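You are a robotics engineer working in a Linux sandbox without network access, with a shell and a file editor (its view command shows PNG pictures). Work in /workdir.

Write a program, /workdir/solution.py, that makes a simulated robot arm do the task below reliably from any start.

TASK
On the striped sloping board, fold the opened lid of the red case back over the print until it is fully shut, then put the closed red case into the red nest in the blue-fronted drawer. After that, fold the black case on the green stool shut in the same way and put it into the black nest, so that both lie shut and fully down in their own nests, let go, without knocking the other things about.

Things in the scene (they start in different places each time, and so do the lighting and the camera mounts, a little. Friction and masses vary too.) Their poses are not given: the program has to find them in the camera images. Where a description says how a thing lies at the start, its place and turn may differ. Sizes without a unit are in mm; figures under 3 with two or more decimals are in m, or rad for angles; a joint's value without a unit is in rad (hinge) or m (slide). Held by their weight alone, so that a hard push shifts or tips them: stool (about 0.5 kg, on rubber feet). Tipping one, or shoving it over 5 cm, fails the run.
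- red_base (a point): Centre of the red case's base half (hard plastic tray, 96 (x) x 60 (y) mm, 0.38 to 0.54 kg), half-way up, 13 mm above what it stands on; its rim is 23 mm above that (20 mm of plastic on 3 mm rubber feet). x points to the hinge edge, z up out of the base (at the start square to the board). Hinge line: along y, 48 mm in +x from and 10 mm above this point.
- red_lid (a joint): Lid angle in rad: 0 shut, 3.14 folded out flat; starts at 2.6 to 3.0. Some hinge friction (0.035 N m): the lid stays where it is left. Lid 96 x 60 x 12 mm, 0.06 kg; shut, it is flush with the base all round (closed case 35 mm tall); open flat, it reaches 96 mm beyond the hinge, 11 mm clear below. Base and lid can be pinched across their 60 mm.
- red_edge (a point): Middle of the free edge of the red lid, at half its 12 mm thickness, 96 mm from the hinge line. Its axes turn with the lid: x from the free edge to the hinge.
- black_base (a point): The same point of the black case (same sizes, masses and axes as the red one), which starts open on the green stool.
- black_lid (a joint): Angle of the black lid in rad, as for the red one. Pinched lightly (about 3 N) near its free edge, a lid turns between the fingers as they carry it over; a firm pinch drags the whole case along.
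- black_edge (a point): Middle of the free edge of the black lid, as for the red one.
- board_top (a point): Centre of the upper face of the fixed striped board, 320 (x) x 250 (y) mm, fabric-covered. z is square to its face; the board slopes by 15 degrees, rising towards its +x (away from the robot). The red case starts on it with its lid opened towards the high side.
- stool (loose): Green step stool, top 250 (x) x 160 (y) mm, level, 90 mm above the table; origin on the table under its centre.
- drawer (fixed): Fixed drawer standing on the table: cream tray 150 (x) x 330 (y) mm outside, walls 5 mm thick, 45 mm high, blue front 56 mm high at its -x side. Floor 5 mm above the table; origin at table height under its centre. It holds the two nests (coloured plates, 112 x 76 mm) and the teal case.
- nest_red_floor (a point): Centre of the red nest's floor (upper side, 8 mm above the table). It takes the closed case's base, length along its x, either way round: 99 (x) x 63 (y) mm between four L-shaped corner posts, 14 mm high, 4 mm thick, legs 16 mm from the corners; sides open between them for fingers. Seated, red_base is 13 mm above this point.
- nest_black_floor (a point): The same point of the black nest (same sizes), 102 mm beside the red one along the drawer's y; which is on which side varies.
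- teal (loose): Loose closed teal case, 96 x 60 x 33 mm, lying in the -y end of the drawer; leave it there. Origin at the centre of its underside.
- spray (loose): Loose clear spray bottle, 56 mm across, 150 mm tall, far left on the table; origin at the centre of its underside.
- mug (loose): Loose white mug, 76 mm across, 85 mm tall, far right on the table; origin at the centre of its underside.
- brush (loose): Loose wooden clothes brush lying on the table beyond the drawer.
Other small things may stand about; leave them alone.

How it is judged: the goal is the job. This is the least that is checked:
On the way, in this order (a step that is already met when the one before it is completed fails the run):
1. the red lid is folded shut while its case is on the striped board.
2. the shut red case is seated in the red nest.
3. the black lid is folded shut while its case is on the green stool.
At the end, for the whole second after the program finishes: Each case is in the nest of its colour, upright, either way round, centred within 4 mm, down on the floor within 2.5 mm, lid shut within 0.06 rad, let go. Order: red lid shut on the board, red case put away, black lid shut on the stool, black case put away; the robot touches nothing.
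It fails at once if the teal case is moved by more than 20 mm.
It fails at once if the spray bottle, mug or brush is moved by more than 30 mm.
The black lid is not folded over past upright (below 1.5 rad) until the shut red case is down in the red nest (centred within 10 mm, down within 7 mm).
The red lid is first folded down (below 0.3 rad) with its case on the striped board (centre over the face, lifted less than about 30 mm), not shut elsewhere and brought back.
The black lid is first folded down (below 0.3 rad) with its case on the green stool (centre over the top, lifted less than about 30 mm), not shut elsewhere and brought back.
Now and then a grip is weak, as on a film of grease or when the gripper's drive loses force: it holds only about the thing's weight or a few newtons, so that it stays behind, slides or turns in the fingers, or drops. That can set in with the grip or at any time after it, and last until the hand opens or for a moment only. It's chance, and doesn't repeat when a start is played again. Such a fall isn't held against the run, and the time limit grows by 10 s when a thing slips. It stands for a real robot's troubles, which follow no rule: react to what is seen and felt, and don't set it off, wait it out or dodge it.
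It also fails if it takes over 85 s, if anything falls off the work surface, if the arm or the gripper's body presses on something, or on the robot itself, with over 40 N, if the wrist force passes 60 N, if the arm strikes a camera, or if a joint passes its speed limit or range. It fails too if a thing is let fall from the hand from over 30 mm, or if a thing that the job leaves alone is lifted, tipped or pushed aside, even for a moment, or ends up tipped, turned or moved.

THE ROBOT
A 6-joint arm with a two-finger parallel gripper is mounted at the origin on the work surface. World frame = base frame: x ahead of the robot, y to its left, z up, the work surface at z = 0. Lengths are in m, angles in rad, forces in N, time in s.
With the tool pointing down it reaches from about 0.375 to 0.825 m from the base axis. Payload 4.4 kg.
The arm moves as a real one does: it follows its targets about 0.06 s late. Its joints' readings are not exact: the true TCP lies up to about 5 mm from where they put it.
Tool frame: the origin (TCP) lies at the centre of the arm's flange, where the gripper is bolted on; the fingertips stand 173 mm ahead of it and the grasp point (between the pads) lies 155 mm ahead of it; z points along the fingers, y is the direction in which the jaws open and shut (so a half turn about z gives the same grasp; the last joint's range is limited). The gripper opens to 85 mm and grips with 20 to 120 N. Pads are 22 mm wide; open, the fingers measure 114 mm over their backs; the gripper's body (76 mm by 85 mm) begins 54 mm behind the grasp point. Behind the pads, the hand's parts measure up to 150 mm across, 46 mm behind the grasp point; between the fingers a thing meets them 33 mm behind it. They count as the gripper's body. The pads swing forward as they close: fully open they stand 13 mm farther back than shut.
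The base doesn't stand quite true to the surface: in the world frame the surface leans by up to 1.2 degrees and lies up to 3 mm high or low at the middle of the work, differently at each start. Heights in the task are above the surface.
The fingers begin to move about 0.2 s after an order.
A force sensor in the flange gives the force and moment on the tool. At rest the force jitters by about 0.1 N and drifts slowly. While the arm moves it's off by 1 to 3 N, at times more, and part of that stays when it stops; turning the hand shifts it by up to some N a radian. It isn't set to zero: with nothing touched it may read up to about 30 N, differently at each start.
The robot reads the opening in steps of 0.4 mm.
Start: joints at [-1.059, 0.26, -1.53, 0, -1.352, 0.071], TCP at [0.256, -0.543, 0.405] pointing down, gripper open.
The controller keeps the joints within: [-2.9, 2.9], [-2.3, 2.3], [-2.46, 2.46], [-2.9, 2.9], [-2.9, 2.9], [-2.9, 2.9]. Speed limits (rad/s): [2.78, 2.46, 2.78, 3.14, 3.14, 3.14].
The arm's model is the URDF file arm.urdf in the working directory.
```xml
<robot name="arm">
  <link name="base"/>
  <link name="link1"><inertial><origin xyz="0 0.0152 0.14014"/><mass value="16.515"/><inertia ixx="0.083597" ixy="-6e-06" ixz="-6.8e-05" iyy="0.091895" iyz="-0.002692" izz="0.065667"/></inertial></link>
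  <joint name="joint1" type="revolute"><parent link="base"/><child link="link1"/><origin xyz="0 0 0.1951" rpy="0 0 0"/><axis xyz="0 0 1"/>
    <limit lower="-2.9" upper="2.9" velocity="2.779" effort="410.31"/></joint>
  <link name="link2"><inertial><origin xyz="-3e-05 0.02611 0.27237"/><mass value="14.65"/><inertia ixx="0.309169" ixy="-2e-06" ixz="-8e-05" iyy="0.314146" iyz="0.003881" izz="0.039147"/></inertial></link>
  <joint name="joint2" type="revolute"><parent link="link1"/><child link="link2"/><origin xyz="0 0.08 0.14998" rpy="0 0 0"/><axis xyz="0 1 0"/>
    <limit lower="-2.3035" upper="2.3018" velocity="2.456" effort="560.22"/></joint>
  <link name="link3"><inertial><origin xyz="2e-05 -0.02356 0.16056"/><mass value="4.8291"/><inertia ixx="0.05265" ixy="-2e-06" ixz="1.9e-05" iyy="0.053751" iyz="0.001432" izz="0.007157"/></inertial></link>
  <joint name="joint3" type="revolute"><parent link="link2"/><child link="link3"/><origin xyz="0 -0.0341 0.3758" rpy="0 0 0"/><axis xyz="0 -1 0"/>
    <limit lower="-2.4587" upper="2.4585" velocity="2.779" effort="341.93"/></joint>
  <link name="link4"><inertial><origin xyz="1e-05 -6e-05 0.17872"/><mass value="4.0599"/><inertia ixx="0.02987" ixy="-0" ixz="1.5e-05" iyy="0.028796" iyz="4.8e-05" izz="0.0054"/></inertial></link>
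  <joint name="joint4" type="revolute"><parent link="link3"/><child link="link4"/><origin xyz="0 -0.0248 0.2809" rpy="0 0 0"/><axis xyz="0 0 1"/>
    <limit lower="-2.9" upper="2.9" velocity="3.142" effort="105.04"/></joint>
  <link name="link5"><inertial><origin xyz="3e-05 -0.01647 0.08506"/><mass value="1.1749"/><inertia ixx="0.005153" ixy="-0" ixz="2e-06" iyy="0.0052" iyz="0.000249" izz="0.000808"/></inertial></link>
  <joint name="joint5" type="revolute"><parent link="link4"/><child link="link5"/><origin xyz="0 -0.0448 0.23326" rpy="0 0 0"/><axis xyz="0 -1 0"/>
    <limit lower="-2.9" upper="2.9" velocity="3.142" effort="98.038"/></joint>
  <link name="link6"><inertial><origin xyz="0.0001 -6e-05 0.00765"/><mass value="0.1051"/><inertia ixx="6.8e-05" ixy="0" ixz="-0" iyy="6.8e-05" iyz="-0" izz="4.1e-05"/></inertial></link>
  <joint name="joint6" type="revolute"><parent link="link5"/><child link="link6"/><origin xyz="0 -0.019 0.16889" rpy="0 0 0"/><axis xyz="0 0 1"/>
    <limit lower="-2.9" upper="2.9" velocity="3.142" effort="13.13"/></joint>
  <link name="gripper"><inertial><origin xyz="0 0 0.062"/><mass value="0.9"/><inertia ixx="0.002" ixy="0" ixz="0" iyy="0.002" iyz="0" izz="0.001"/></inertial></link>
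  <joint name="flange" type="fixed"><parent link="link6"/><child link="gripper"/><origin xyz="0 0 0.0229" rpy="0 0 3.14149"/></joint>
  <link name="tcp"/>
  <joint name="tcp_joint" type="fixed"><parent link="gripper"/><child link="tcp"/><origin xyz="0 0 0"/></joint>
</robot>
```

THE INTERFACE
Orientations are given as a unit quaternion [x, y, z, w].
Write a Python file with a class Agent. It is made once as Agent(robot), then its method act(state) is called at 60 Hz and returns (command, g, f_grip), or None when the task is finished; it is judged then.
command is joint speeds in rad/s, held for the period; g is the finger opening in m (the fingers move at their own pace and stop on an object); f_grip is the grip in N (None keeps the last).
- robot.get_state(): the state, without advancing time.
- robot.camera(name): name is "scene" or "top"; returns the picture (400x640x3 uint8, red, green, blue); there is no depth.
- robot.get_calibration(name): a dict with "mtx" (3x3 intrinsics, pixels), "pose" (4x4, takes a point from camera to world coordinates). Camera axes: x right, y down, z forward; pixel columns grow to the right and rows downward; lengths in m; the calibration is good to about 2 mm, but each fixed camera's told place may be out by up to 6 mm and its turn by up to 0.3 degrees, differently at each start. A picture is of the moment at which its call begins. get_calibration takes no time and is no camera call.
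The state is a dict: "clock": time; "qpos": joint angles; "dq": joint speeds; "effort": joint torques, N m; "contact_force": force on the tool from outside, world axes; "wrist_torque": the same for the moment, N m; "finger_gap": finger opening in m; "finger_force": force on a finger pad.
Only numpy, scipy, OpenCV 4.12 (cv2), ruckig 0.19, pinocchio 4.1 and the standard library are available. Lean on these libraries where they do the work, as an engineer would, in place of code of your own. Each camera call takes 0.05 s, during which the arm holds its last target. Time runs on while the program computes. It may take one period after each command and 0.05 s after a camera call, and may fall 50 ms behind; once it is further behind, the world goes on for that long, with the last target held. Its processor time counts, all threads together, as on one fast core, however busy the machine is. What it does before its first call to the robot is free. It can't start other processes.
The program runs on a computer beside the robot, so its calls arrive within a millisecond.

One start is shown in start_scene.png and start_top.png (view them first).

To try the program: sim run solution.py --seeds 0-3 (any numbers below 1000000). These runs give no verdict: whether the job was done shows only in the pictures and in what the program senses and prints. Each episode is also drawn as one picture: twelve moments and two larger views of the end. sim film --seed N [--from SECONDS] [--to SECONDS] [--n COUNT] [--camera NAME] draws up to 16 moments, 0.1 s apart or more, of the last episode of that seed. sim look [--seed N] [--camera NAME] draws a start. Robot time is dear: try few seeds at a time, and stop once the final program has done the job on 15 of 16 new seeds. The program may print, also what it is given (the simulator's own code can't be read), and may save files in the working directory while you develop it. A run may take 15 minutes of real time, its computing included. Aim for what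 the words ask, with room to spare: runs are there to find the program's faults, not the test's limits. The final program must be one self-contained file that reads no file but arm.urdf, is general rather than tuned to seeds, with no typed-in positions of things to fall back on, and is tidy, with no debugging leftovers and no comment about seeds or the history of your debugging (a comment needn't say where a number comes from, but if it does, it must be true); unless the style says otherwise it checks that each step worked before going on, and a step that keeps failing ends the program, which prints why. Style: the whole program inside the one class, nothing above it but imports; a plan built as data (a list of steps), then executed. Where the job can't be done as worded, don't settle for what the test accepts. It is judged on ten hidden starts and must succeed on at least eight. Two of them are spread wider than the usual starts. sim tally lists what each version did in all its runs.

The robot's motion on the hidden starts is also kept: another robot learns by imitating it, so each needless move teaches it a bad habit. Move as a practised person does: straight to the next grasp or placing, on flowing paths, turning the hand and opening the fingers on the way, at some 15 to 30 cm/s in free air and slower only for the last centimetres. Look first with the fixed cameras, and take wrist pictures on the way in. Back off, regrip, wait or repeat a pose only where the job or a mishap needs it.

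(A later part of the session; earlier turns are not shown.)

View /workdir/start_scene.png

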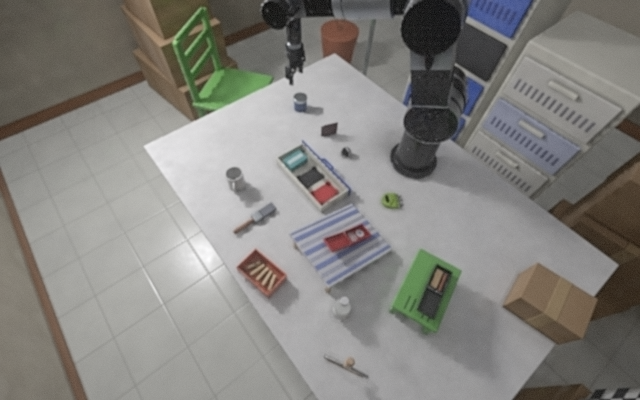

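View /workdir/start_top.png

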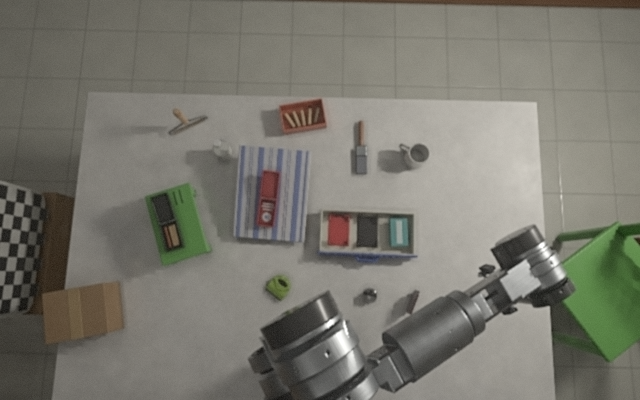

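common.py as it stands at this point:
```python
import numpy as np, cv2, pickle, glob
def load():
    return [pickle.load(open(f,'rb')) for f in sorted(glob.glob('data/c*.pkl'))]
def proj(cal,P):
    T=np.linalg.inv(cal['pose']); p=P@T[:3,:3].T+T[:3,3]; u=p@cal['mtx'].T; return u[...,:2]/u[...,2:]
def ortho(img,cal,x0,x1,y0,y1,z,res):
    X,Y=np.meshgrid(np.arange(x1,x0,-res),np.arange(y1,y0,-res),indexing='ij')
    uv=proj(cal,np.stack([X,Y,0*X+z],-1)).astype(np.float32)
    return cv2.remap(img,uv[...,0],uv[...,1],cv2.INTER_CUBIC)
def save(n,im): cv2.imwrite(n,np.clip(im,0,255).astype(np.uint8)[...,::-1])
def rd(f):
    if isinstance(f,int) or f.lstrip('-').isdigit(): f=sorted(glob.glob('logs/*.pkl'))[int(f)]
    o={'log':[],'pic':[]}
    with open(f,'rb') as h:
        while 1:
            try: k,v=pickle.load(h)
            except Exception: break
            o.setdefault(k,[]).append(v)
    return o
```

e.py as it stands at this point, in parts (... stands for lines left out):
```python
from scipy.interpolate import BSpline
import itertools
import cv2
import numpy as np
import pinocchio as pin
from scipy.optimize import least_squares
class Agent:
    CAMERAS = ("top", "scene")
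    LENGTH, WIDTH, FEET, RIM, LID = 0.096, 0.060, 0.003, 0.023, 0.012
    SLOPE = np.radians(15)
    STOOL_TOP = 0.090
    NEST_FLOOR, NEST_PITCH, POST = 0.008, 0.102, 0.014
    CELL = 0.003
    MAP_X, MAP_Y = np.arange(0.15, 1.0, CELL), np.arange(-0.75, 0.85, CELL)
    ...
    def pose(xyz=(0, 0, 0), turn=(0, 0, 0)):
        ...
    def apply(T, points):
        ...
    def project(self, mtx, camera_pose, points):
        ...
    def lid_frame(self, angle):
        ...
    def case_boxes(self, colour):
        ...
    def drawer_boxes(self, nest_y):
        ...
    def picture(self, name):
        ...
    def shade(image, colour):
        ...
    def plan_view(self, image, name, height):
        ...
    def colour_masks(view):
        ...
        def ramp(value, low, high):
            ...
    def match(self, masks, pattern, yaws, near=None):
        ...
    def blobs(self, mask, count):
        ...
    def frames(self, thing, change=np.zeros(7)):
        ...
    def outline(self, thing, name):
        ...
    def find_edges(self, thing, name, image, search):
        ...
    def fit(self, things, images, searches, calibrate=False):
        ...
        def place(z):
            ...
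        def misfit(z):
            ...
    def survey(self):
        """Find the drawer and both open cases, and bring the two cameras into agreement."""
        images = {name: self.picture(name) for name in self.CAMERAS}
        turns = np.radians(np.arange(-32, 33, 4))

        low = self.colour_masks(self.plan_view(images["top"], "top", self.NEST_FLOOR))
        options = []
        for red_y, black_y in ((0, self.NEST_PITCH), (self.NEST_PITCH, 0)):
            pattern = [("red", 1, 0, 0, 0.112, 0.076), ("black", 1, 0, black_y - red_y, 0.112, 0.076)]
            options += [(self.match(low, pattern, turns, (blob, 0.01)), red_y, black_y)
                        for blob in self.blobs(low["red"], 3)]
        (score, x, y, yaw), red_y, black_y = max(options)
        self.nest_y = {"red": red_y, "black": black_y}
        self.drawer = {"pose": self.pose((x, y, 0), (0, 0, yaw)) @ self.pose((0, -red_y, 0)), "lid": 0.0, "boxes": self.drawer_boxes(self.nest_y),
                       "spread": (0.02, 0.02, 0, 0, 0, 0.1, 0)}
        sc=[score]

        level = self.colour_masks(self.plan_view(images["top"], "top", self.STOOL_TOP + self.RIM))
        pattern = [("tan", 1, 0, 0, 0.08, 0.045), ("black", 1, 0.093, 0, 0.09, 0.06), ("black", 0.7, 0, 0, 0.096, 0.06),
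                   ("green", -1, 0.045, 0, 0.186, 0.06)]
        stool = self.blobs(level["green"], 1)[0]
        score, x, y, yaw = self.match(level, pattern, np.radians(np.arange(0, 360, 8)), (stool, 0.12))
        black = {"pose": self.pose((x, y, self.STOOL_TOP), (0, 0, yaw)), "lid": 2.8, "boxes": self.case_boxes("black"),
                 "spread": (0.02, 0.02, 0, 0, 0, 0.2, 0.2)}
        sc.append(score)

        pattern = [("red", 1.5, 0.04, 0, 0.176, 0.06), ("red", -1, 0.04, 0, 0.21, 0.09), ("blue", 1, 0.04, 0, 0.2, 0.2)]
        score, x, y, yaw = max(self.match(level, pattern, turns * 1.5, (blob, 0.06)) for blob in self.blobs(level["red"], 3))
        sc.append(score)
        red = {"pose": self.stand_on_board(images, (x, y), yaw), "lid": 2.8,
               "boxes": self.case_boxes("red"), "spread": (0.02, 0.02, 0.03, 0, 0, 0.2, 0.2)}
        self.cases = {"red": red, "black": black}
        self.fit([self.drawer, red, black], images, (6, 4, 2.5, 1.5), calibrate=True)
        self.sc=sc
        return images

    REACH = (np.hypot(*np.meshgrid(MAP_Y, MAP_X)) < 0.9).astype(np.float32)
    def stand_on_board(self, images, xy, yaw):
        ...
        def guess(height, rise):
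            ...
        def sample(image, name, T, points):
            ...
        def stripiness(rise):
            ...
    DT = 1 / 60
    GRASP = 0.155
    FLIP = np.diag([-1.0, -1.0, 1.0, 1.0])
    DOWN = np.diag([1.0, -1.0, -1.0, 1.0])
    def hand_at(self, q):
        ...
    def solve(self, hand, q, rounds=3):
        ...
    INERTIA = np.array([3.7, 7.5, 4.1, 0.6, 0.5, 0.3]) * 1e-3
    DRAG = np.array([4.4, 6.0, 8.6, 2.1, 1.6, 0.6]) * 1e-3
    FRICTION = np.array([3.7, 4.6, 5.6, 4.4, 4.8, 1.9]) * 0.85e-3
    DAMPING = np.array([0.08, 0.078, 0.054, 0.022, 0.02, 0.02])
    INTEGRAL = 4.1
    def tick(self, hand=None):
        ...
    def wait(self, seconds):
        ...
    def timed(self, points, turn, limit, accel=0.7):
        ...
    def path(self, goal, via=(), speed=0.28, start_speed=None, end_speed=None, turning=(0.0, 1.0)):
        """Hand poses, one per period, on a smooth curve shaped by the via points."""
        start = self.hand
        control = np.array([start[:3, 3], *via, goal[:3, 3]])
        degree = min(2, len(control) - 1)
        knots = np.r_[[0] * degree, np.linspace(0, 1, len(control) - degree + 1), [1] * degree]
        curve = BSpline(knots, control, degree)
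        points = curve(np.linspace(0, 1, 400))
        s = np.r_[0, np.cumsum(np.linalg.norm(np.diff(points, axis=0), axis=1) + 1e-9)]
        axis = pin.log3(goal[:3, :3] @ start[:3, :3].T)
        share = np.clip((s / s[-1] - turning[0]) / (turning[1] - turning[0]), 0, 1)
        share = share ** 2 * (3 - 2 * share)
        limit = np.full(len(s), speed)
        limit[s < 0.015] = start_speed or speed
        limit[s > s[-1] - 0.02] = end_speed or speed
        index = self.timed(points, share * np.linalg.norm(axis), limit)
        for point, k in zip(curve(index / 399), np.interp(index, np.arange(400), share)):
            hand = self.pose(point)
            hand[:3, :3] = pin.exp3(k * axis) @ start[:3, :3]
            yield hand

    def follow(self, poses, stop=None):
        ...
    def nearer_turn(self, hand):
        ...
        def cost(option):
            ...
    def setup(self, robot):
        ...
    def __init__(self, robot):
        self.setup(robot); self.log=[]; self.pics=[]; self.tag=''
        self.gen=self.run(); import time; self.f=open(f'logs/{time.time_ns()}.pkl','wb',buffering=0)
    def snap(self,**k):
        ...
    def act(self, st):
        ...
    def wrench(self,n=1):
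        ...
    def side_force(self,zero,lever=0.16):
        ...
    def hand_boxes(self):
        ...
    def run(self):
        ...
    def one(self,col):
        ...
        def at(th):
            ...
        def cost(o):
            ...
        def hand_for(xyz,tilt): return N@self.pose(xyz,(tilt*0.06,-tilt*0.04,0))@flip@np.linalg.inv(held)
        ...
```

```bash
cd /workdir; cat > solution.py <<'E'
import itertools
from collections import deque

import cv2
import numpy as np
import pinocchio as pin
from scipy.interpolate import BSpline
from scipy.optimize import differential_evolution, least_squares


class Agent:
    """Folds two hinged cases shut and seats each in the nest of its colour.

    Box models are fitted to both cameras' pictures. A lid is carried over in a light pinch. A held case is
    measured against its nest in the scene camera, then slid into the nest's corner by feel.

    Frames: a case's origin is under the centre of its base, x towards the hinge, z up. The hand frame is the tool
    frame moved to the grasp point. Steps are generators that yield one command per period and return None on
    success, or else what went wrong.
    """

    PLAN = [(step, colour) for colour in ("red", "black") for step in ("fold", "grasp", "carry", "seat", "leave")]
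    MISHAPS_PER_CASE = 4

    # The things.
    LENGTH, WIDTH, FEET, RIM, LID = 0.096, 0.060, 0.003, 0.023, 0.012
    SLOPE = np.radians(15)
    STOOL_TOP = 0.090
    NEST_FLOOR, NEST_PITCH, POST = 0.008, 0.102, 0.014

    # Handling.
    GRASP_POINT = 0.155
    WIDE, AJAR, PINCH, CLAMP = 0.085, 0.069, 0.05988, 0.045
    LIGHT, FIRM = 20.0, 70.0
    PINCH_RADIUS = 0.076
    GRIP_HEIGHT = 0.022
    HOVER = 0.12
    CRUISE = 0.28

    # The joint servos: the error in rad that each load causes, their damping in s and integral rate in 1/s.
    DT = 1 / 60
    INERTIA = np.array([3.7, 7.5, 4.1, 0.6, 0.5, 0.3]) * 1e-3
    DRAG = np.array([4.4, 6.0, 8.6, 2.1, 1.6, 0.6]) * 1e-3
    FRICTION = np.array([3.2, 3.9, 4.8, 3.7, 4.1, 1.6]) * 1e-3
    DAMPING = np.array([0.08, 0.078, 0.054, 0.022, 0.02, 0.02])
    INTEGRAL = 4.1

    # Plan views of the work surface.
    CAMERAS = ("top", "scene")
    CELL = 0.003
    MAP_X, MAP_Y = np.arange(0.1, 1.0, CELL), np.arange(-0.75, 0.85, CELL)
    IN_REACH = np.hypot(*np.meshgrid(MAP_Y, MAP_X)) < 0.9

    UP = np.array([0.0, 0.0, 1.0])
    HALF_TURN = np.diag([-1.0, -1.0, 1.0, 1.0])
    DOWNWARD = np.diag([1.0, -1.0, -1.0, 1.0])

    def __init__(self, robot):
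        cv2.setNumThreads(1)
        self.robot = robot
        self.model = pin.buildModelFromUrdf("arm.urdf")
        self.data = self.model.createData()
        self.tcp = self.model.getFrameId("tcp")
        self.q_max, self.dq_max = self.model.upperPositionLimit - 0.03, 0.7 * self.model.velocityLimit
        calibrations = {name: robot.get_calibration(name) for name in self.CAMERAS}
        self.cameras = {name: (np.array(c["mtx"]), np.array(c["pose"])) for name, c in calibrations.items()}
        self.table = self.pose((0.55, 0, 0))
        self.state = robot.get_state()
        self.q = np.array(self.state["qpos"])
        self.hand = self.hand_at(self.q)
        self.dq, self.sliding, self.lead, self.integral = np.zeros((4, 6))
        self.opening, self.grip = self.WIDE, self.LIGHT
        self.wrenches, self.zero = deque(maxlen=6), None
        self.offset = np.zeros(3)  # from where the cameras put a point to where the arm finds it
        self.cases, self.drawer, self.nest_y, self.background = {}, None, {}, {}
        self.held = None  # the gripped case's pose in the hand frame
        self.program = self.execute()

    def act(self, state):
        self.state = state
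        self.wrenches.append(np.r_[state["contact_force"], state["wrist_torque"]])
        return next(self.program, None)

    # ------------------------------------------------------------------ the plan

    def execute(self):
        trouble = self.survey()
        index, mishaps = 0, {"red": 0, "black": 0}
        while index < len(self.PLAN) and not trouble:
            step, colour = self.PLAN[index]
            mishap = yield from getattr(self, step)(colour)
            self.zero = None
            index += 1
            if mishap:
                print(f"{self.state['clock']:.1f} s, {step} {colour}: {mishap}")
                mishaps[colour] += 1
                resume = yield from self.take_stock(colour)
                if resume is None:
                    trouble = f"the {colour} case is not to be seen in a pose that can be handled"
                elif resume == "done":
                    index = self.PLAN.index(("leave", colour)) + 1
                elif mishaps[colour] > self.MISHAPS_PER_CASE:
                    trouble = f"the {colour} case keeps failing, lastly in '{step}': {mishap}"
                else:
                    index = self.PLAN.index((resume, colour))
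        print(f"Stopped: {trouble}." if trouble else "Both cases lie shut in their nests.")

    def fold(self, colour):
        """Pinch the lid lightly near its free edge and carry it over, letting it turn between the pads."""
        case = self.cases[colour]
        side, normal = case["pose"][:3, 1], case["pose"][:3, 2]

        def pivot(angle):
            lid = case["pose"] @ self.lid_frame(angle)
            return self.apply(lid, (-self.PINCH_RADIUS, 0, self.LID / 2)) + self.offset

        mishap = yield from self.descend_on(self.hand_over(case, pivot(case["lid"])))
        mishap = mishap or (yield from self.pinch(side))
        if mishap:
            return mishap

        angles = np.linspace(case["lid"], 0, 200)
        points = np.array([pivot(angle) for angle in angles])
        points = np.r_[points, points[-1] - np.outer(np.linspace(0.0005, 0.007, 14), normal)]
        speeds = np.interp(np.r_[angles, np.zeros(14)], (0.15, 0.45), (0.03, 0.11))
        rotation, slack = self.hand[:3, :3], 0
        for point in self.interpolate(points, self.schedule(points, speeds, accel=0.4)):
            force = self.state["finger_force"]
            if force < 2:
                self.opening = max(self.opening - 0.0002 * self.DT, self.PINCH - 0.0002)
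            slack = slack + 1 if force < 0.3 else 0
            if slack > 20:
                return "the lid slipped out of the pinch"
            if self.felt()[0] @ normal > 14:
                return None if np.linalg.norm(point - points[-1]) < 0.006 else "the lid would not go down"
            yield from self.tick(self.placed(rotation, point))
        return None

    def pinch(self, side):
        """Close lightly on the lid; when one pad meets it first, move over so that it is not pushed aside."""
        start, shift, touch = self.hand, np.zeros(3), None
        self.grip = self.LIGHT
        for _ in range(80):
            gap, force = self.state["finger_gap"], self.state["finger_force"]
            if gap < self.WIDTH + 0.001 and force > 1.5:
                self.offset = self.offset + shift
                return None
            push = np.cross(self.felt()[1], start[:3, 2]) @ side / self.GRASP_POINT
            if touch is None and force > 0.1 and abs(push) > 0.35 and gap > self.WIDTH + 0.001:
                touch = np.sign(push) * (gap - self.WIDTH) / 2 * side
            if touch is not None:
                shift = shift + self.capped(touch - shift, 0.035 * self.DT)
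            self.opening = max(self.opening - 0.06 * self.DT, self.PINCH)
            yield from self.tick(self.placed(start[:3, :3], start[:3, 3] + shift))
        return "no lid between the fingers"

    def grasp(self, colour):
        """Grip the case across its middle, and see that it is shut and how it lies in the hand."""
        case = self.cases[colour]
        hand = self.hand_over(case, self.apply(case["pose"], (0, 0, self.GRIP_HEIGHT)) + self.offset)
        if np.linalg.norm(hand[:3, 3] - self.hand[:3, 3]) < 0.05:
            self.opening = self.AJAR
            yield from self.wait(0.25)
            yield from self.follow(self.path(hand, speed=0.15))
        else:
            mishap = yield from self.descend_on(hand, self.AJAR + 0.007)
            if mishap:
                return mishap
        self.opening, self.grip = self.CLAMP, self.FIRM
        yield from self.wait(0.4)
        if abs(self.state["finger_gap"] - self.WIDTH) > 0.004:
            return "the fingers did not close on the case's sides"

        hand, rotation = self.hand_at(self.state["qpos"]), case["pose"][:3, :3]
        case.update(lid=0.0, spread=(0.01, 0.005, 0, 0, 0, 0.02, 0.1), clutter=self.arm_boxes())
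        self.fit([case], self.pictures(), (5, 2.5, 1.5))
        if case["lid"] > 0.2 or case["seen"] < 0.5:
            return "the case does not look shut"
        self.held = np.linalg.inv(hand) @ self.placed(rotation, case["pose"][:3, 3])
        self.held[:3, :3] = self.hand[:3, :3].T @ rotation
        return None

    def carry(self, colour):
        """Bring the case to a point above its nest and measure it there, in the same view as the nest."""
        case, nest = self.cases[colour], self.nest(colour)
        above = nest @ self.pose((0, 0, self.HOVER))
        goal = self.easiest([above @ turn @ np.linalg.inv(self.held) for turn in (np.eye(4), self.HALF_TURN)])
        start, end = self.hand[:3, 3], goal[:3, 3]
        top = max(start[2] + 0.085, end[2] + 0.01)
        via = [np.r_[start[:2], top], np.r_[(start[:2] + 2 * end[:2]) / 3, top]]
        if np.linalg.norm((end - start)[:2]) < 0.05:
            via = []
        kept = yield from self.follow(self.path(goal, via, start_speed=0.1, turning=(0.12, 0.95)), self.empty_handed)
        case["pose"] = self.hand @ self.held
        if not kept:
            return "the case slipped out of the hand"

        yield from self.wait(0.1)
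        hand = self.hand_at(self.state["qpos"])
        plate = (nest, (-0.056, -0.038, 0), (0.056, 0.038, self.POST))
        case.update(pose=hand @ self.held, lid=0.0, spread=(0.005, 0.005, 0.002, 0, 0.03, 0, 0),
                    clutter=self.arm_boxes() + [plate])
        self.fit([case], self.pictures(), (3, 1.5))
        if case["seen"] < 0.5:
            return "the case has shifted in the hand"
        self.held = np.linalg.inv(hand) @ case["pose"]
        return None

    def seat(self, colour):
        """Lower the case along the scene camera's line of sight, far corner first, until the posts guide it down.

        Along that line an error in the case's height does no harm.
        """
        nest = self.nest(colour)
        axes = nest[:3, :3]
        way_round = np.eye(4) if (self.hand @ self.held)[:3, 0] @ axes[:, 0] > 0 else self.HALF_TURN
        ray = axes.T @ (self.cameras["scene"][1][:3, 3] - nest[:3, 3])
        ray /= ray[2]
        sign = np.sign(ray[:2])
        to_hand = way_round @ np.linalg.inv(self.held)

        def hand_for(place):
            tilt = np.clip((place[2] - 0.003) / 0.005, 0, 1) * np.array([0.05 * sign[1], -0.03 * sign[0], 0])
            return nest @ self.pose(place, tilt) @ to_hand

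        place = np.r_[0.001 * sign, self.POST - self.FEET] + 0.011 * ray
        if not (yield from self.follow(self.path(hand_for(place), speed=0.2, end_speed=0.06), self.empty_handed)):
            return "the case slipped out of the hand"
        still = 0
        for period in range(300):
            if period == 7:
                self.tare()
            force = axes.T @ self.felt()[0]
            wall, floor = sign * force[:2], force[2]
            sideways = np.clip((np.minimum(3 + 0.7 * floor, 8) - wall) / 3, -0.4, 1)
            sideways = np.minimum(sideways, (sign * place[:2] > -0.007) * (place[2] > 0.004))
            downward = np.clip((min(6 + 1.2 * abs(wall).sum(), 20) - floor) / 4, 0, 1) * (place[2] > -0.008)
            velocity = -0.012 * ray * np.r_[sideways, downward]
            place = place + velocity * self.DT
            self.place_dbg = place
            yield from self.tick(hand_for(place))
            still = still + 1 if downward < 0.1 and sideways.max() < 0.1 else 0
            if still > 6 or self.empty_handed() or floor > 40:
                break
        self.cases[colour]["pose"] = self.hand @ self.held
        return None

    def leave(self, colour):
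        """Let go, draw the hand clear and see that the case lies shut in its nest."""
        yield from self.let_go()
        yield from self.follow(self.path(self.pose(0.13 * self.UP) @ self.hand, start_speed=0.12))
        case = self.cases[colour]
        case.update(spread=(0.004, 0.004, 0.002, 0.03, 0.03, 0.02, 0.05), clutter=self.arm_boxes())
        self.fit([case], self.pictures(), (3, 1.5))
        self.dbg_seated(colour)
        return None

    def dbg_seated(self, colour):
        pass

    def take_stock(self, colour):
        yield from self.let_go()
        yield from self.follow(self.path(self.pose(0.1 * self.UP) @ self.hand, start_speed=0.12))
        self.pictures()
        return None

    # ------------------------------------------------------------------ the hand

    def hand_over(self, case, point):
        """Hand pose at the point with the jaws across the case and the fingers as upright as that allows."""
        pitch = np.arctan2(case["pose"][2, 0], case["pose"][2, 2])
        hand = self.placed((case["pose"] @ self.pose(turn=(0, pitch, 0)) @ self.DOWNWARD)[:3, :3], point)
        return self.easiest([hand, hand @ self.HALF_TURN])

    def descend_on(self, goal, opening=WIDE):
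        """Arch over to the goal, opening the fingers on the way, and come down on it along the fingers."""
        start, end, back = self.hand[:3, 3], goal[:3, 3], -goal[:3, 2]
        via = [end + 0.12 * back, end + 0.02 * back]
        if start[2] < end[2] + 0.08:
            via.insert(0, np.r_[start[:2], max(start[2] + 0.03, end[2] + 0.1)])
        self.opening = opening
        for hand in self.path(goal, via, end_speed=0.07, turning=(0.05, 0.8)):
            if self.zero is None and np.linalg.norm(hand[:3, 3] - end) < 0.045:
                self.tare()
            yield from self.tick(hand)
            force, moment = self.felt()
            if force @ back > 10:
                jaws = goal[:3, 1]
                self.offset = self.offset + 0.008 * jaws * np.sign(np.cross(back, moment) @ jaws)
                return "a finger came down on something"
        self.tare()
        return None

    def let_go(self):
        self.opening, self.held = max(self.AJAR, self.state["finger_gap"]), None
        yield from self.wait(0.33)
        self.zero = None

    def empty_handed(self):
        return self.state["finger_gap"] < self.WIDTH - 0.005

    def tare(self):
        self.zero = np.mean(self.wrenches, 0)

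    def felt(self):
        """Force and moment on the hand since the last tare."""
        if self.zero is None:
            return np.zeros((2, 3))
        return ((self.wrenches[-1] + self.wrenches[-2]) / 2 - self.zero).reshape(2, 3)

    # ------------------------------------------------------------------ motion

    def hand_at(self, q):
        pin.framesForwardKinematics(self.model, self.data, np.asarray(q))
        return self.data.oMf[self.tcp].homogeneous @ self.pose((0, 0, self.GRASP_POINT))

    def solve(self, hand, rounds):
        """Joint angles for a hand pose, starting from the present ones."""
        goal, q = pin.SE3(hand @ self.pose((0, 0, -self.GRASP_POINT))), self.q
        for _ in range(rounds):
            J = pin.computeFrameJacobian(self.model, self.data, q, self.tcp, pin.LOCAL)
            pin.framesForwardKinematics(self.model, self.data, q)
            error = pin.log6(self.data.oMf[self.tcp].actInv(goal)).vector
            q = q + self.capped(J.T @ np.linalg.solve(J @ J.T + 1e-5 * np.eye(6), error), 0.5)
        return q

    def easiest(self, hands):
        """Of some equivalent hand poses, the one that takes the least turning within the last joint's range."""
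        def cost(hand):
            turn = pin.log3(hand[:3, :3] @ self.hand[:3, :3].T)
            q = self.q
            for share in (0.25, 0.5, 0.75, 1):
                point = self.hand[:3, 3] + share * (hand - self.hand)[:3, 3]
                q = self.solve(self.placed(pin.exp3(share * turn) @ self.hand[:3, :3], point), 4, q)
            return np.linalg.norm(turn) + abs(q[5] - self.q[5]) + 10 * (abs(q[5]) > 2.6)
        return min(hands, key=cost)

    def tick(self, hand=None):
        """One period's command towards a hand pose, leading the servos by what their loads would cost them."""
        q = self.q
        if hand is not None:
            self.hand, q = hand, np.clip(self.solve(hand, 2, q), -self.q_max, self.q_max)
        dq = (q - self.q) / self.DT
        dq /= max(1.0, abs(dq / self.dq_max).max())
        self.sliding = np.clip(self.sliding + dq * self.DT / 1.5e-4, -1, 1)
        load = self.INERTIA * np.clip((dq - self.dq) / self.DT, -5, 5) + self.DRAG * dq + self.FRICTION * self.sliding
        lead_rate = (load - self.lead - self.integral) / (self.DAMPING + self.DT)
        self.lead = self.lead + lead_rate * self.DT
        if abs(dq).max() < 0.3 and np.linalg.norm(self.felt()[0]) < 5.5:  # otherwise the servos stop integrating
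            self.integral = self.integral + self.INTEGRAL * self.lead * self.DT
        self.q, self.dq = self.q + dq * self.DT, dq
        yield dq + lead_rate, self.opening, self.grip

    def wait(self, seconds):
        for _ in range(round(seconds / self.DT)):
            yield from self.tick()

    def follow(self, hands, give_up=None):
        """Pass through the hand poses; brake and return False if give_up() comes true."""
        for hand in hands:
            step = (hand - self.hand)[:3, 3]
            yield from self.tick(hand)
            if give_up and give_up():
                for share in np.linspace(1, 0, 10):
                    yield from self.tick(self.pose(share * step) @ self.hand)
                return False
        return True

    def path(self, goal, via=(), speed=CRUISE, start_speed=None, end_speed=None, turning=(0.0, 1.0)):
        """Hand poses, one per period, on a smooth curve shaped by the via points."""
        start = self.hand
        control = np.array([start[:3, 3], *via, goal[:3, 3]])
        degree = min(2, len(control) - 1)
        knots = np.r_[[0] * degree, np.linspace(0, 1, len(control) - degree + 1), [1] * degree]
        points = BSpline(knots, control, degree)(np.linspace(0, 1, 500))
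        s = np.r_[0, np.cumsum(np.linalg.norm(np.diff(points, axis=0), axis=1) + 1e-9)]
        share = np.clip((s / s[-1] - turning[0]) / (turning[1] - turning[0]), 0, 1)
        turns = np.outer(share ** 2 * (3 - 2 * share), pin.log3(goal[:3, :3] @ start[:3, :3].T))
        speeds = np.full(len(s), speed)
        speeds[s < 0.015] = start_speed or speed
        speeds[s > s[-1] - 0.02] = end_speed or speed
        samples = np.c_[points, turns]
        for sample in self.interpolate(samples, self.schedule(samples * np.repeat((1, 0.12), 3), speeds)):
            yield self.placed(pin.exp3(sample[3:]) @ start[:3, :3], sample[:3])

    def schedule(self, points, speeds, accel=0.7):
        """Fractional indices into a dense path, one per period, keeping to its speed limits, from rest to rest."""
        ds = np.linalg.norm(np.diff(points, axis=0), axis=1) + 1e-8
        s = np.r_[0, np.cumsum(ds)]
        heading = np.diff(points, axis=0) / ds[:, None]
        bend = np.linalg.norm(np.diff(heading, axis=0), axis=1) / ds[1:]
        squared = np.r_[0, np.minimum(speeds[1:-1] ** 2, accel / (bend + 1e-6)), 0]
        gain = 2 * accel * s
        squared = np.minimum.accumulate(squared - gain) + gain
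        squared = np.minimum.accumulate((squared + gain)[::-1])[::-1] - gain
        v = np.sqrt(np.maximum(squared, 0))
        t = np.r_[0, np.cumsum(2 * ds / (v[1:] + v[:-1] + 1e-9))]
        along = np.interp(np.arange(0, t[-1] + self.DT, self.DT), t, s)
        return np.interp(np.convolve(np.pad(along, 6, "edge"), np.ones(7) / 7, "valid"), s, np.arange(len(s)))

    @staticmethod
    def interpolate(rows, indices):
        return np.column_stack([np.interp(indices, np.arange(len(rows)), column) for column in rows.T])

    # ------------------------------------------------------------------ geometry

    @staticmethod
    def placed(rotation, point):
        T = np.eye(4)
        T[:3, :3], T[:3, 3] = rotation, point
        return T

    def pose(self, point=(0, 0, 0), turn=(0, 0, 0)):
        return self.placed(pin.exp3(np.asarray(turn, float)), point)

    @staticmethod
    def apply(T, points):
        return np.asarray(points) @ T[:3, :3].T + T[:3, 3]

    @staticmethod
    def capped(vector, length):
        return vector / max(1.0, np.linalg.norm(vector) / length)

    def lid_frame(self, angle):
        """The lid in its case's frame: origin on the hinge, reaching along -x, its outside towards +z."""
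        return self.pose((self.LENGTH / 2, 0, self.RIM), (0, angle, 0))

    def frames(self, thing):
        return thing["pose"], thing["pose"] @ self.lid_frame(thing["lid"])

    def nest(self, colour):
        return self.drawer["pose"] @ self.pose((0, self.nest_y[colour], self.NEST_FLOOR))

    def case_boxes(self, colour):
        """A model's box is (colour, or None if it only hides others; on the lid?; low corner; high corner)."""
        x, y = self.LENGTH / 2, self.WIDTH / 2
        return [(colour, False, (-x, -y, self.FEET), (x, y, self.RIM)),
                (colour, True, (-2 * x, -y, 0), (0, y, self.LID))]

    def drawer_boxes(self):
        boxes = [(None, False, (0.070, -0.165, 0), (0.075, 0.165, 0.045)),
                 (None, False, (-0.080, -0.165, 0), (-0.070, 0.165, 0.056)),
                 (None, False, (-0.075, 0.160, 0), (0.075, 0.165, 0.045))]
        floor, top = self.NEST_FLOOR, self.NEST_FLOOR + self.POST
        for colour, y in self.nest_y.items():
            boxes.append((colour, False, (-0.056, y - 0.038, 0.005), (0.056, y + 0.038, floor)))
            for sx, sy in itertools.product((-1, 1), repeat=2):
                a, b = (sx * 0.0335, y + sy * 0.0155, floor), (sx * 0.0535, y + sy * 0.0355, top)
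                boxes.append((None, False, np.minimum(a, b), np.maximum(a, b)))
        return boxes

    def arm_boxes(self):
        """(frame, low corner, high corner) of boxes around the hand and arm, where the cameras would put them."""
        shift = self.pose(-self.offset)
        hand, y = shift @ self.hand_at(self.state["qpos"]), self.state["finger_gap"] / 2
        links = [shift @ self.data.oMi[joint].homogeneous for joint in (3, 4, 5)]
        return [(hand, (-0.016, y - 0.002, -0.04), (0.016, y + 0.02, 0.015)),
                (hand, (-0.016, -y - 0.02, -0.04), (0.016, 0.002 - y, 0.015)),
                (hand, (-0.022, -0.07, -0.1), (0.022, 0.07, -0.025)),
                (hand, (-0.04, -0.043, -0.3), (0.04, 0.043, -0.054)),
                (links[0], (-0.08, -0.1, -0.09), (0.08, 0.07, 0.29)),
                (links[1], (-0.055, -0.06, 0), (0.055, 0.06, 0.28)),
                (links[2], (-0.055, -0.075, -0.055), (0.055, 0.045, 0.06))]

    # ------------------------------------------------------------------ finding things

    def pictures(self):
        return {name: self.robot.camera(name).astype(np.float32) for name in self.CAMERAS}

    def project(self, name, points):
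        mtx, camera = self.cameras[name]
        p = (points - camera[:3, 3]) @ camera[:3, :3] @ mtx.T
        return p[..., :2] / p[..., 2:]

    @staticmethod
    def sample(image, pixels):
        pixels = pixels.astype(np.float32)
        return cv2.remap(image, pixels[..., 0], pixels[..., 1], cv2.INTER_CUBIC, borderMode=cv2.BORDER_REPLICATE)

    def plan_view(self, image, height):
        """The top camera's picture redrawn as a map of the level plane at the given height."""
        mtx, camera = self.cameras["top"]
        grid = np.array([[0, self.CELL, self.MAP_X[0]], [self.CELL, 0, self.MAP_Y[0]], [0, 0, height]])
        grid[:, 2] -= camera[:3, 3]
        return cv2.warpPerspective(image, mtx @ camera[:3, :3].T @ grid, self.IN_REACH.shape[::-1],
                                   flags=cv2.INTER_LINEAR | cv2.WARP_INVERSE_MAP, borderMode=cv2.BORDER_REPLICATE)

    @staticmethod
    def ramp(value, low, high):
        return np.clip((value - low) / (high - low), 0, 1).astype(np.float32)

    def colour_masks(self, view):
        """How surely, from 0 to 1, each pixel has each colour, with the view's median taken as grey."""
        r, g, b = np.moveaxis(np.log((view + 4) / (np.median(view[::4, ::4], (0, 1)) + 4)), -1, 0)
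        red = self.ramp(r - g, 0.2, 0.45) * self.ramp((b - g) / np.maximum(r - g, 0.1), -0.3, -0.15)
        green = self.ramp(g - np.maximum(r, b), 0.1, 0.25)
        return {"red": red, "green": green, "blue": self.ramp(b - np.maximum(r, g), 0.05, 0.15),
                "tan": self.ramp(r - b, 0.1, 0.3) * self.ramp(r - g, 0.03, 0.1),
                "black": self.ramp(-np.maximum(np.maximum(r, g), b), 0.15, 0.9) * (1 - green) * (1 - red)}

    def blobs(self, mask, count):
        """Centres of the largest patches of a plan view's mask within the arm's reach."""
        solid = cv2.morphologyEx(((mask > 0.5) & self.IN_REACH).astype(np.uint8), cv2.MORPH_CLOSE, np.ones((5, 5)))
        _, _, stats, centres = cv2.connectedComponentsWithStats(solid)
        largest = 1 + np.argsort(-stats[1:, cv2.CC_STAT_AREA])[:count]
        return [(self.MAP_X[0], self.MAP_Y[0]) + self.CELL * centres[k, ::-1] for k in largest]

    def match(self, masks, pattern, degrees, centres, radius):
        """Best (score, x, y, yaw) near the centres for a pattern of (mask, weight, x, y, length, width) patches."""
        reach = max(np.hypot(abs(x) + length / 2, abs(y) + width / 2) for _, _, x, y, length, width in pattern)
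        n, m = int(reach / self.CELL) + 1, int(radius / self.CELL) + 1
        u, v = np.mgrid[-n:n + 1, -n:n + 1] * self.CELL
        windows = [{name: cv2.getRectSubPix(masks[name], (2 * (n + m) + 1,) * 2,
                                            ((y - self.MAP_Y[0]) / self.CELL, (x - self.MAP_X[0]) / self.CELL))
                    for name, *_ in pattern} for x, y in centres]
        best = (0.0, 0.0, 0.0, 0.0)
        for yaw in np.radians(degrees):
            along, across = u * np.cos(yaw) + v * np.sin(yaw), v * np.cos(yaw) - u * np.sin(yaw)
            kernels = {}
            for name, weight, x, y, length, width in pattern:
                patch = (abs(along - x) <= length / 2) & (abs(across - y) <= width / 2)
                kernels[name] = kernels.get(name, 0) + patch.astype(np.float32) * float(weight / patch.sum())
            for (x, y), window in zip(centres, windows):
                score = sum(cv2.matchTemplate(window[name], kernel, cv2.TM_CCORR) for name, kernel in kernels.items())
                _, peak, _, (j, i) = cv2.minMaxLoc(score)
                best = max(best, (peak, x + (i - m) * self.CELL, y + (j - m) * self.CELL, yaw))
        return best

    def survey(self):
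        """Find the drawer and both open cases, and bring the two cameras into agreement."""
        self.background = images = self.pictures()
        masks = self.colour_masks(self.plan_view(images["top"], self.NEST_FLOOR))
        reds, layouts = self.blobs(masks["red"], 3), []
        for red_y, black_y in ((0, self.NEST_PITCH), (self.NEST_PITCH, 0)):
            pattern = [("red", 1, 0, 0, 0.112, 0.076), ("black", 1, 0, black_y - red_y, 0.112, 0.076),
                       ("red", -1, 0, 0, 0.14, 0.1)]
            layouts.append((self.match(masks, pattern, range(-40, 41, 4), reds, 0.012), red_y, black_y))
        (_, x, y, yaw), red_y, black_y = max(layouts)
        self.nest_y = {"red": red_y, "black": black_y}
        self.drawer = {"pose": self.pose((x, y, 0), (0, 0, yaw)) @ self.pose((0, -red_y, 0)), "lid": 0.0,
                       "boxes": self.drawer_boxes(), "spread": (0.02, 0.02, 0, 0, 0, 0.1, 0)}

        height = self.STOOL_TOP + self.RIM
        masks = self.colour_masks(self.plan_view(images["top"], height))
        pattern = [("red", 1.5, 0.04, 0, 0.176, 0.06), ("red", -1, 0.04, 0, 0.21, 0.09), ("blue", 1, 0.04, 0, 0.2, 0.2)]
        _, x, y, yaw = self.match(masks, pattern, range(-54, 55, 6), self.blobs(masks["red"], 3), 0.075)
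        self.cases["red"] = {"pose": self.stand_on_board(images, np.array([x, y, height]), yaw), "lid": 2.8,
                             "boxes": self.case_boxes("red"), "spread": (0.02, 0.02, 0.03, 0, 0, 0.2, 0.2)}

        pattern = [("tan", 1, 0, 0, 0.08, 0.045), ("black", 0.7, 0, 0, 0.096, 0.06),
                   ("black", 1, 0.093, 0, 0.09, 0.06), ("green", -1, 0.045, 0, 0.186, 0.06)]
        _, x, y, yaw = self.match(masks, pattern, range(0, 360, 8), self.blobs(masks["green"], 1), 0.12)
        self.cases["black"] = {"pose": self.pose((x, y, self.STOOL_TOP), (0, 0, yaw)), "lid": 2.8,
                               "boxes": self.case_boxes("black"), "spread": (0.02, 0.02, 0, 0, 0, 0.2, 0.2)}

        things = {"drawer": self.drawer, "red case": self.cases["red"], "black case": self.cases["black"]}
        self.fit(list(things.values()), images, (6, 4, 2.5, 1.5), calibrate=True)
        missing = [name for name, thing in things.items() if thing["seen"] < 0.45]
        return f"not found in the pictures: {', '.join(missing)}" if missing else None

    def stand_on_board(self, images, seen, yaw):
        """First guess of the red case's pose: the scene camera gives its height, the stripes the board's heading."""
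        eye = self.cameras["top"][1][:3, 3]

        def rim_frame(height, heading):
            point = eye + (seen - eye) * (eye[2] - height) / (eye[2] - seen[2])
            return self.pose(point, (0, 0, heading)) @ self.pose(turn=(0, -self.SLOPE, 0))

        u, v = np.meshgrid(np.arange(-0.045, 0.13, 0.005), np.arange(-0.028, 0.029, 0.004))
        face = np.stack([u, v, 0.3 * np.maximum(u - self.LENGTH / 2, 0)], -1)
        redness = images["scene"][..., 0] - images["scene"][..., 1]
        height = max(np.arange(0.03, 0.22, 0.004), key=lambda h: self.sample(
            redness, self.project("scene", self.apply(rim_frame(h, yaw), face))).mean())

        u, v = np.meshgrid(np.arange(-0.11, 0.15, 0.005), np.arange(-0.1, 0.1, 0.003))
        cloth = np.stack([u, v, np.full_like(u, -self.RIM)], -1)
        blueness = np.maximum(images["top"][..., 2] - images["top"][..., 0], 0)
        heading = max(np.radians(np.arange(-45, 46)), key=lambda a: self.sample(
            blueness, self.project("top", self.apply(rim_frame(height, a), cloth))).mean(1).var())
        return rim_frame(height, heading) @ self.pose((0, 0, -self.RIM), (0, 0, yaw - heading))

    # ------------------------------------------------------------------ fitting models to pictures

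    def outline(self, thing, name):
        """Points on the outline of a thing's coloured boxes that the camera has a clear view of, as arrays by name."""
        camera = self.cameras[name][1]
        eye, frames, edges = camera[:3, 3], self.frames(thing), []
        for index, (colour, on_lid, *ends) in enumerate(thing["boxes"]):
            frame, ends = frames[on_lid], np.array(ends)
            local_eye = (eye - frame[:3, 3]) @ frame[:3, :3]
            facing = np.array([local_eye < ends[0], local_eye > ends[1]])
            for axis, i, j in itertools.product(range(3), (0, 1), (0, 1)) if colour else ():
                a, b = (axis + 1) % 3, (axis + 2) % 3
                steps = np.arange(ends[0, axis] + 0.006, ends[1, axis] - 0.0055, 0.004)
                if facing[i, a] == facing[j, b] or not len(steps):
                    continue
                local = np.empty((len(steps), 3))
                local[:, axis], local[:, a], local[:, b] = steps, ends[i, a], ends[j, b]
                world = self.apply(frame, local)
                out = np.cross(world[0] - eye, frame[:3, axis])
                out *= np.sign(out @ (world[0] - self.apply(frame, ends.mean(0)))) / np.linalg.norm(out)
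                normal = camera[:3, :2].T @ out
                face = (i, a) if facing[i, a] else (j, b)
                shared = {"out": out, "normal": normal / np.linalg.norm(normal), "on_lid": on_lid, "box": index,
                          "red": colour == "red", "glossy": on_lid and face == (1, 2)}
                edges.append({"local": local, "world": world,
                              **{key: np.repeat([value], len(steps), 0) for key, value in shared.items()}})
        points = {key: np.concatenate([edge[key] for edge in edges]) for key in edges[0]}

        blockers = [(frames[on_lid], low, high, (0.004,) if colour else (0.004, -0.003))
                    for colour, on_lid, low, high in thing["boxes"]]
        blockers += [(*box, (0.005, -0.003)) for box in thing.get("clutter", ())]
        clear = np.ones(len(points["box"]), bool)
        for index, (frame, low, high, margins) in enumerate(blockers):
            for margin in margins:
                rays = points["world"] + margin * points["out"] - eye
                clear &= ~self.crosses(eye, rays, frame, low, high) | (points["box"] == index)
        return {key: value[clear] for key, value in points.items()}

    @staticmethod
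    def crosses(eye, rays, frame, low, high):
        """Which rays from the eye pass through a box."""
        t = (np.array([low, high])[:, None] - (eye - frame[:3, 3]) @ frame[:3, :3]) / (rays @ frame[:3, :3])
        return t.min(0).max(1) <= t.max(0).min(1)

    def find_edges(self, thing, name, image, search):
        """The outline's points, with whether an edge is "found" within search pixels and the "line" it lies on."""
        points = self.outline(thing, name)
        if not len(points["box"]):
            return {**points, "found": np.zeros(0, bool), "line": np.zeros(0), "close": np.zeros(0, bool)}
        pixels, normal = self.project(name, points["world"]), points["normal"]
        steps = np.arange(-search - 1, search + 1.01, 0.25)
        strip = self.sample(image, pixels[:, None] + steps[:, None] * normal[:, None])
        r, g, b = np.moveaxis(strip, -1, 0)
        redness, lightness = r - g, g + 1.5 * np.maximum(g - np.maximum(r, b), 0)
        lighter = lightness[:, 6:] - lightness[:, :-6]
        red, glossy = points["red"][:, None], points["glossy"][:, None]
        change = np.where(red, redness[:, :-6] - redness[:, 6:],
                          np.where(glossy, np.linalg.norm(strip[:, 6:] - strip[:, :-6], axis=2) / 1.5, lighter))
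        merit = change / np.where(red, 60.0, 10.0 + np.minimum(lightness[:, :-6], lightness[:, 6:]))
        merit[:, 1:-1] *= (change[:, 1:-1] >= change[:, :-2]) & (change[:, 1:-1] > change[:, 2:])
        merit *= np.exp(-0.5 * (steps[3:-3] / search) ** 2)
        rows, k = np.arange(len(merit)), 1 + merit[:, 1:-1].argmax(1)
        before, peak, after = (change[rows, k + d] for d in (-1, 0, 1))
        offset = steps[3 + k] + 0.125 * (before - after) / np.minimum(before - 2 * peak + after, -1e-6)
        # Blur shifts an edge towards its darker side.
        offset += np.where(points["red"], 0.1, 0.45 * np.clip(lighter[rows, k] / 25, -1, 1))
        found = merit[rows, k] > 0.12
        return {**points, "found": found, "line": (pixels * normal).sum(1) + offset,
                "close": found & (abs(offset) < 0.8)}

    def fit(self, things, images, searches, calibrate=False):
        """Move the things until their outlines lie on the pictures' edges; "seen" is the share that then does.

        A thing's "spread" says how far its place, turn and lid angle may be out (0: not at all). With calibrate,
        the cameras' poses and the table's height and lean are refined too, within their tolerances.
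        """
        told, table, from_table = dict(self.cameras), self.table, np.linalg.inv(self.table)
        starts = [(from_table @ thing["pose"], thing["lid"]) for thing in things]
        camera_spread = [0.003] * 3 + [0.0022] * 3
        spread = np.concatenate([np.r_[camera_spread, camera_spread, 0, 0, 0.002, 0.01, 0.01, 0] * calibrate]
                                + [thing["spread"] for thing in things])

        def place(deviations):
            x = np.zeros(len(spread))
            x[spread > 0] = deviations * spread[spread > 0]
            for name, change in zip(self.CAMERAS, x[:12].reshape(2, 2, 3)):
                self.cameras[name] = told[name][0], told[name][1] @ self.pose(*change)
            self.table = table @ self.pose(x[12:15], x[15:18])
            for thing, (start, lid), change in zip(things, starts, x[18:].reshape(-1, 7)):
                thing.update(pose=self.table @ start @ self.pose(change[:3], change[3:6]), lid=lid + change[6])

        def misfit(deviations, edges, scale):
            place(deviations)
            errors = []
            for thing, views in zip(things, edges):
                body, lid = self.frames(thing)
                for name, p in views.items():
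                    world = np.where(p["on_lid"][:, None], self.apply(lid, p["local"]), self.apply(body, p["local"]))
                    errors.append(((self.project(name, world) * p["normal"]).sum(1) - p["line"])[p["found"]])
            errors = np.concatenate(errors)
            return np.r_[errors / (1 + (errors / scale) ** 2) ** 0.25 / 0.7, deviations]

        deviations = np.zeros(np.count_nonzero(spread))
        for search in searches:
            edges = [{name: self.find_edges(thing, name, image, search) for name, image in images.items()}
                     for thing in things]
            deviations = least_squares(misfit, deviations, args=(edges, search / 4), max_nfev=4, ftol=0.01).x
            place(deviations)
        for thing, views in zip(things, edges):
            close = np.concatenate([points["close"] for points in views.values()])
            thing["seen"] = close.sum() / max(len(close), 12)
E
python3 - <<'E'
s=open('/workdir/solution.py').read()
s=s.replace('''    def solve(self, hand, rounds):
        """Joint angles for a hand pose, starting from the present ones."""
        goal, q = pin.SE3(hand @ self.pose((0, 0, -self.GRASP_POINT))), self.q''','''    def solve(self, hand, rounds, q):
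        """Joint angles for a hand pose, starting from q."""
        goal = pin.SE3(hand @ self.pose((0, 0, -self.GRASP_POINT)))''')
open('/workdir/solution.py','w').write(s)
E
cat > dbg.py <<'E'

import pickle, time, copy
Base=Agent
np.set_printoptions(precision=1,suppress=True,linewidth=200)
class Agent(Base):
    def __init__(s,r):
        s.f=open(f'logs/{time.time_ns()}.pkl','wb',buffering=0); s.tag=''; s.place_dbg=np.zeros(3); s.last=None
        super().__init__(r)
        for n in ('fold','grasp','carry','seat','leave','take_stock'): s.wrap(n)
    def wrap(s,n):
        f=getattr(s,n)
        def g(c):
            s.tag=n+c[0]; t=s.state['clock']; s.pk=0; s.ff=[]
            r=yield from f(c)
            x=''
            if n=='fold': x=f"offset {s.offset*1e3} ff {np.percentile(s.ff[-120:],[0,50,100])}"
            if n=='seat': x=f"end {s.place_dbg*1e3}"
            if n in('grasp','carry','leave','take_stock'):
                k=s.cases[c]; x=f"seen {k['seen']:.2f} lid {k['lid']:.3f}"
                if s.held is not None: x+=f" held {s.held[:3,3]*1e3}"
                if n in('leave','take_stock'):
                    D=np.linalg.inv(s.nest(c))@k['pose']; x+=f" in nest {D[:3,3]*1e3} tilt {np.degrees(D[:2,2])}"
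            print(f"  [{t:.1f}-{s.state['clock']:.1f}] {s.tag} pk {s.pk:.0f} {x} -> {r}")
            return r
        setattr(s,n,g)
    def pictures(s):
        im=super().pictures(); s.last=im
        s.f.write(pickle.dumps(('pic',(s.tag,s.hand_at(s.state['qpos']),{k:v.astype(np.uint8) for k,v in im.items()},dict(t=s.state['clock'],state=s.state),dict(s.cameras)))))
        return im
    def fit(s,things,images,searches,calibrate=False):
        pre=[dict(t) for t in things]
        super().fit(things,images,searches,calibrate)
        s.f.write(pickle.dumps(('fit',(s.tag,s.state['clock'],pre,things,searches,dict(s.cameras),s.table,s.nest_y))))
    def act(s,st):
        c=super().act(st)
        s.pk=max(getattr(s,'pk',0),np.linalg.norm(s.felt()[0])); getattr(s,'ff',[]).append(st['finger_force'])
        s.f.write(pickle.dumps(('log',(st['clock'],s.tag,s.hand,s.hand_at(st['qpos']),s.opening,st['finger_gap'],st['finger_force'],st['contact_force'],st['wrist_torque'],s.q,st['qpos'],s.felt(),s.place_dbg))))
        return c
E
cat > go.sh <<'E'
cat solution.py dbg.py > e.py; sim run e.py --seeds $1 | grep -v drawn
E
cat > ts.py <<'E'
import time
from common import *
from solution import Agent
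class R:
    def __init__(s,d): s.d=d
    def camera(s,n): return s.d[n][1]
    def get_calibration(s,n): return s.d[n+'_cal']
    def get_state(s): return s.d['state']
if __name__=='__main__':
  for i,d in enumerate(load()):
    a=Agent(R(d)); t=time.process_time(); r=a.survey(); t=time.process_time()-t
    print(i,r,f'{t:.2f}',[round(x['seen'],2) for x in (a.drawer,*a.cases.values())],a.cases['red']['pose'][:3,3].round(3),[round(c['lid'],2) for c in a.cases.values()])
E
OMP_NUM_THREADS=1 python3 ts.py; sh go.sh 1-3
```

```text
0 None 0.65 [np.float64(1.0), np.float64(0.99), np.float64(0.94)] [0.43  0.055 0.07 ] [np.float64(2.97), np.float64(2.66)]
1 None 0.65 [np.float64(1.0), np.float64(0.92), np.float64(0.8)] [0.441 0.165 0.063] [np.float64(2.8), np.float64(2.8)]
2 None 0.59 [np.float64(1.0), np.float64(0.97), np.float64(0.92)] [0.49  0.013 0.064] [np.float64(2.75), np.float64(2.78)]
3 None 0.65 [np.float64(0.98), np.float64(0.98), np.float64(0.76)] [0.435 0.142 0.057] [np.float64(2.88), np.float64(2.9)]
4 None 0.63 [np.float64(0.96), np.float64(0.96), np.float64(0.84)] [0.548 0.152 0.063] [np.float64(2.72), np.float64(2.71)]
5 None 0.66 [np.float64(0.96), np.float64(0.97), np.float64(0.85)] [0.533 0.022 0.058] [np.float64(2.78), np.float64(2.77)]
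6 None 0.62 [np.float64(0.98), np.float64(0.95), np.float64(0.85)] [0.477 0.156 0.072] [np.float64(3.03), np.float64(2.61)]
7 None 0.61 [np.float64(0.99), np.float64(0.98), np.float64(0.88)] [0.572 0.024 0.065] [np.float64(2.83), np.float64(2.9)]
8 None 0.63 [np.float64(0.99), np.float64(0.97), np.float64(0.82)] [0.539 0.041 0.065] [np.float64(2.75), np.float64(2.85)]
9 None 0.65 [np.float64(0.99), np.float64(0.95), np.float64(0.95)] [0.468 0.157 0.061] [np.float64(2.9), np.float64(2.7)]
10 None 0.61 [np.float64(0.98), np.float64(0.95), np.float64(0.93)] [0.531 0.103 0.063] [np.float64(2.81), np.float64(2.83)]
11 None 0.67 [np.float64(0.99), np.float64(0.95), np.float64(0.94)] [ 0.427 -0.005  0.059] [np.float64(2.86), np.float64(2.71)]
12 None 0.67 [np.float64(0.98), np.float64(0.98), np.float64(0.92)] [0.496 0.161 0.058] [np.float64(2.83), np.float64(2.84)]
13 None 0.68 [np.float64(0.86), np.float64(0.96), np.float64(0.87)] [0.535 0.161 0.06 ] [np.float64(2.85), np.float64(2.88)]
14 None 0.68 [np.float64(0.99), np.float64(0.98), np.float64(0.88)] [0.428 0.007 0.065] [np.float64(2.71), np.float64(2.85)]
15 None 0.78 [np.float64(0.99), np.float64(0.99), np.float64(0.91)] [0.596 0.085 0.061] [np.float64(2.61), np.float64(2.98)]
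16 None 0.64 [np.float64(1.0), np.float64(0.97), np.float64(0.93)] [0.486 0.162 0.064] [np.float64(2.73), np.float64(2.61)]
17 None 0.64 [np.float64(0.96), np.float64(0.96), np.float64(0.96)] [ 0.525 -0.06   0.06 ] [np.float64(2.76), np.float64(2.65)]
18 None 0.60 [np.float64(0.98), np.float64(0.95), np.float64(0.83)] [0.491 0.06  0.065] [np.float64(2.84), np.float64(2.65)]
19 None 0.62 [np.float64(0.96), np.float64(0.98), np.float64(0.95)] [0.509 0.121 0.061] [np.float64(2.62), np.float64(2.81)]
20 None 0.63 [np.float64(0.99), np.float64(0.92), np.float64(0.95)] [ 0.52  -0.061  0.063] [np.float64(2.83), np.float64(2.81)]
21 None 0.59 [np.float64(0.98), np.float64(0.95), np.float64(0.88)] [0.499 0.219 0.064] [np.float64(2.81), np.float64(2.9)]
22 None 0.59 [np.float64(0.94), np.float64(0.96), np.float64(0.97)] [0.528 0.084 0.063] [np.float64(3.05), np.float64(2.84)]
23 None 0.61 [np.float64(0.99), np.float64(0.97), np.float64(0.95)] [0.452 0.132 0.064] [np.float64(2.91), np.float64(2.85)]
seed 1: ran (33.78 s, 0.5 s of it while the program computed)
  peaks (forces smoothed over 0.04 s; joint_speed as a share of its limit): {'wrist_N': 37.47, 'joint_speed': 0.27}
  printed:
      [0.0-8.2] foldr pk 16 offset [ 0.8 -8.7 -0.1] ff [2.9 4.2 8.5] -> None
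      [8.2-9.4] graspr pk 0 seen 0.95 lid -0.033 held [ 5.4 -7.6 21.2] -> None
      [9.4-11.7] carryr pk 0 seen 0.83 lid 0.000 held [ 4.6 -7.6 21.3] -> None
      [11.7-14.7] seatr pk 29 end [-0.4  1.1 10.8] -> None
      [14.7-16.1] leaver pk 0 seen 0.64 lid 0.073 in nest [ 0.1  4.3 10.9] tilt [-2.5 -2.3] -> None
      [16.1-23.0] foldb pk 9 offset [ 0.8 -8.7 -0.1] ff [2.7 3.3 5.7] -> None
      [23.0-24.2] graspb pk 0 seen 0.91 lid 0.074 held [-5.2 -5.7 22.3] -> None
      [24.2-27.7] carryb pk 0 seen 0.74 lid 0.000 held [-4.9 -8.3 22.8] -> None
      [27.7-31.0] seatb pk 42 end [-1.1 -3.4 -3. ] -> None
      [31.0-32.4] leaveb pk 0 seen 0.54 lid 0.101 in nest [ 3.9  3.  -3.7] tilt [-0.7  0.5] -> None
    Both cases lie shut in their nests.
seed 2: stopped at 6.24 s: the arm or the gripper's body pressed on something with over 40 N (gripper body on red_lid_c2) (6.24 s, 0.46 s of it while the program computed)
  peaks (forces smoothed over 0.04 s; joint_speed as a share of its limit): {'wrist_N': 44.26, 'joint_speed': 0.18}
  printed:
      [0.0-6.2] foldr pk 10 offset [-1.3 -4.4 -0.3] ff [0.  3.2 5.1] -> the lid would not go down
    6.2 s, fold red: the lid would not go down
seed 3: ran (11.87 s, 0.4 s of it while the program computed)
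  peaks (forces smoothed over 0.04 s; joint_speed as a share of its limit): {'wrist_N': 7.49, 'joint_speed': 0.21}
  printed:
      [0.0-8.0] foldr pk 6 offset [0. 0. 0.] ff [3.3 3.9 7. ] -> None
      [8.0-9.1] graspr pk 0 seen 0.14 lid -0.012 -> the case does not look shut
    9.1 s, grasp red: the case does not look shut
      [9.1-10.5] take_stockr pk 0 seen 0.14 lid -0.012 in nest [-47.8 308.4  50.6] tilt [-14.8  -0.8] -> None
    Stopped: the red case is not to be seen in a pose that can be handled.
3 run
```

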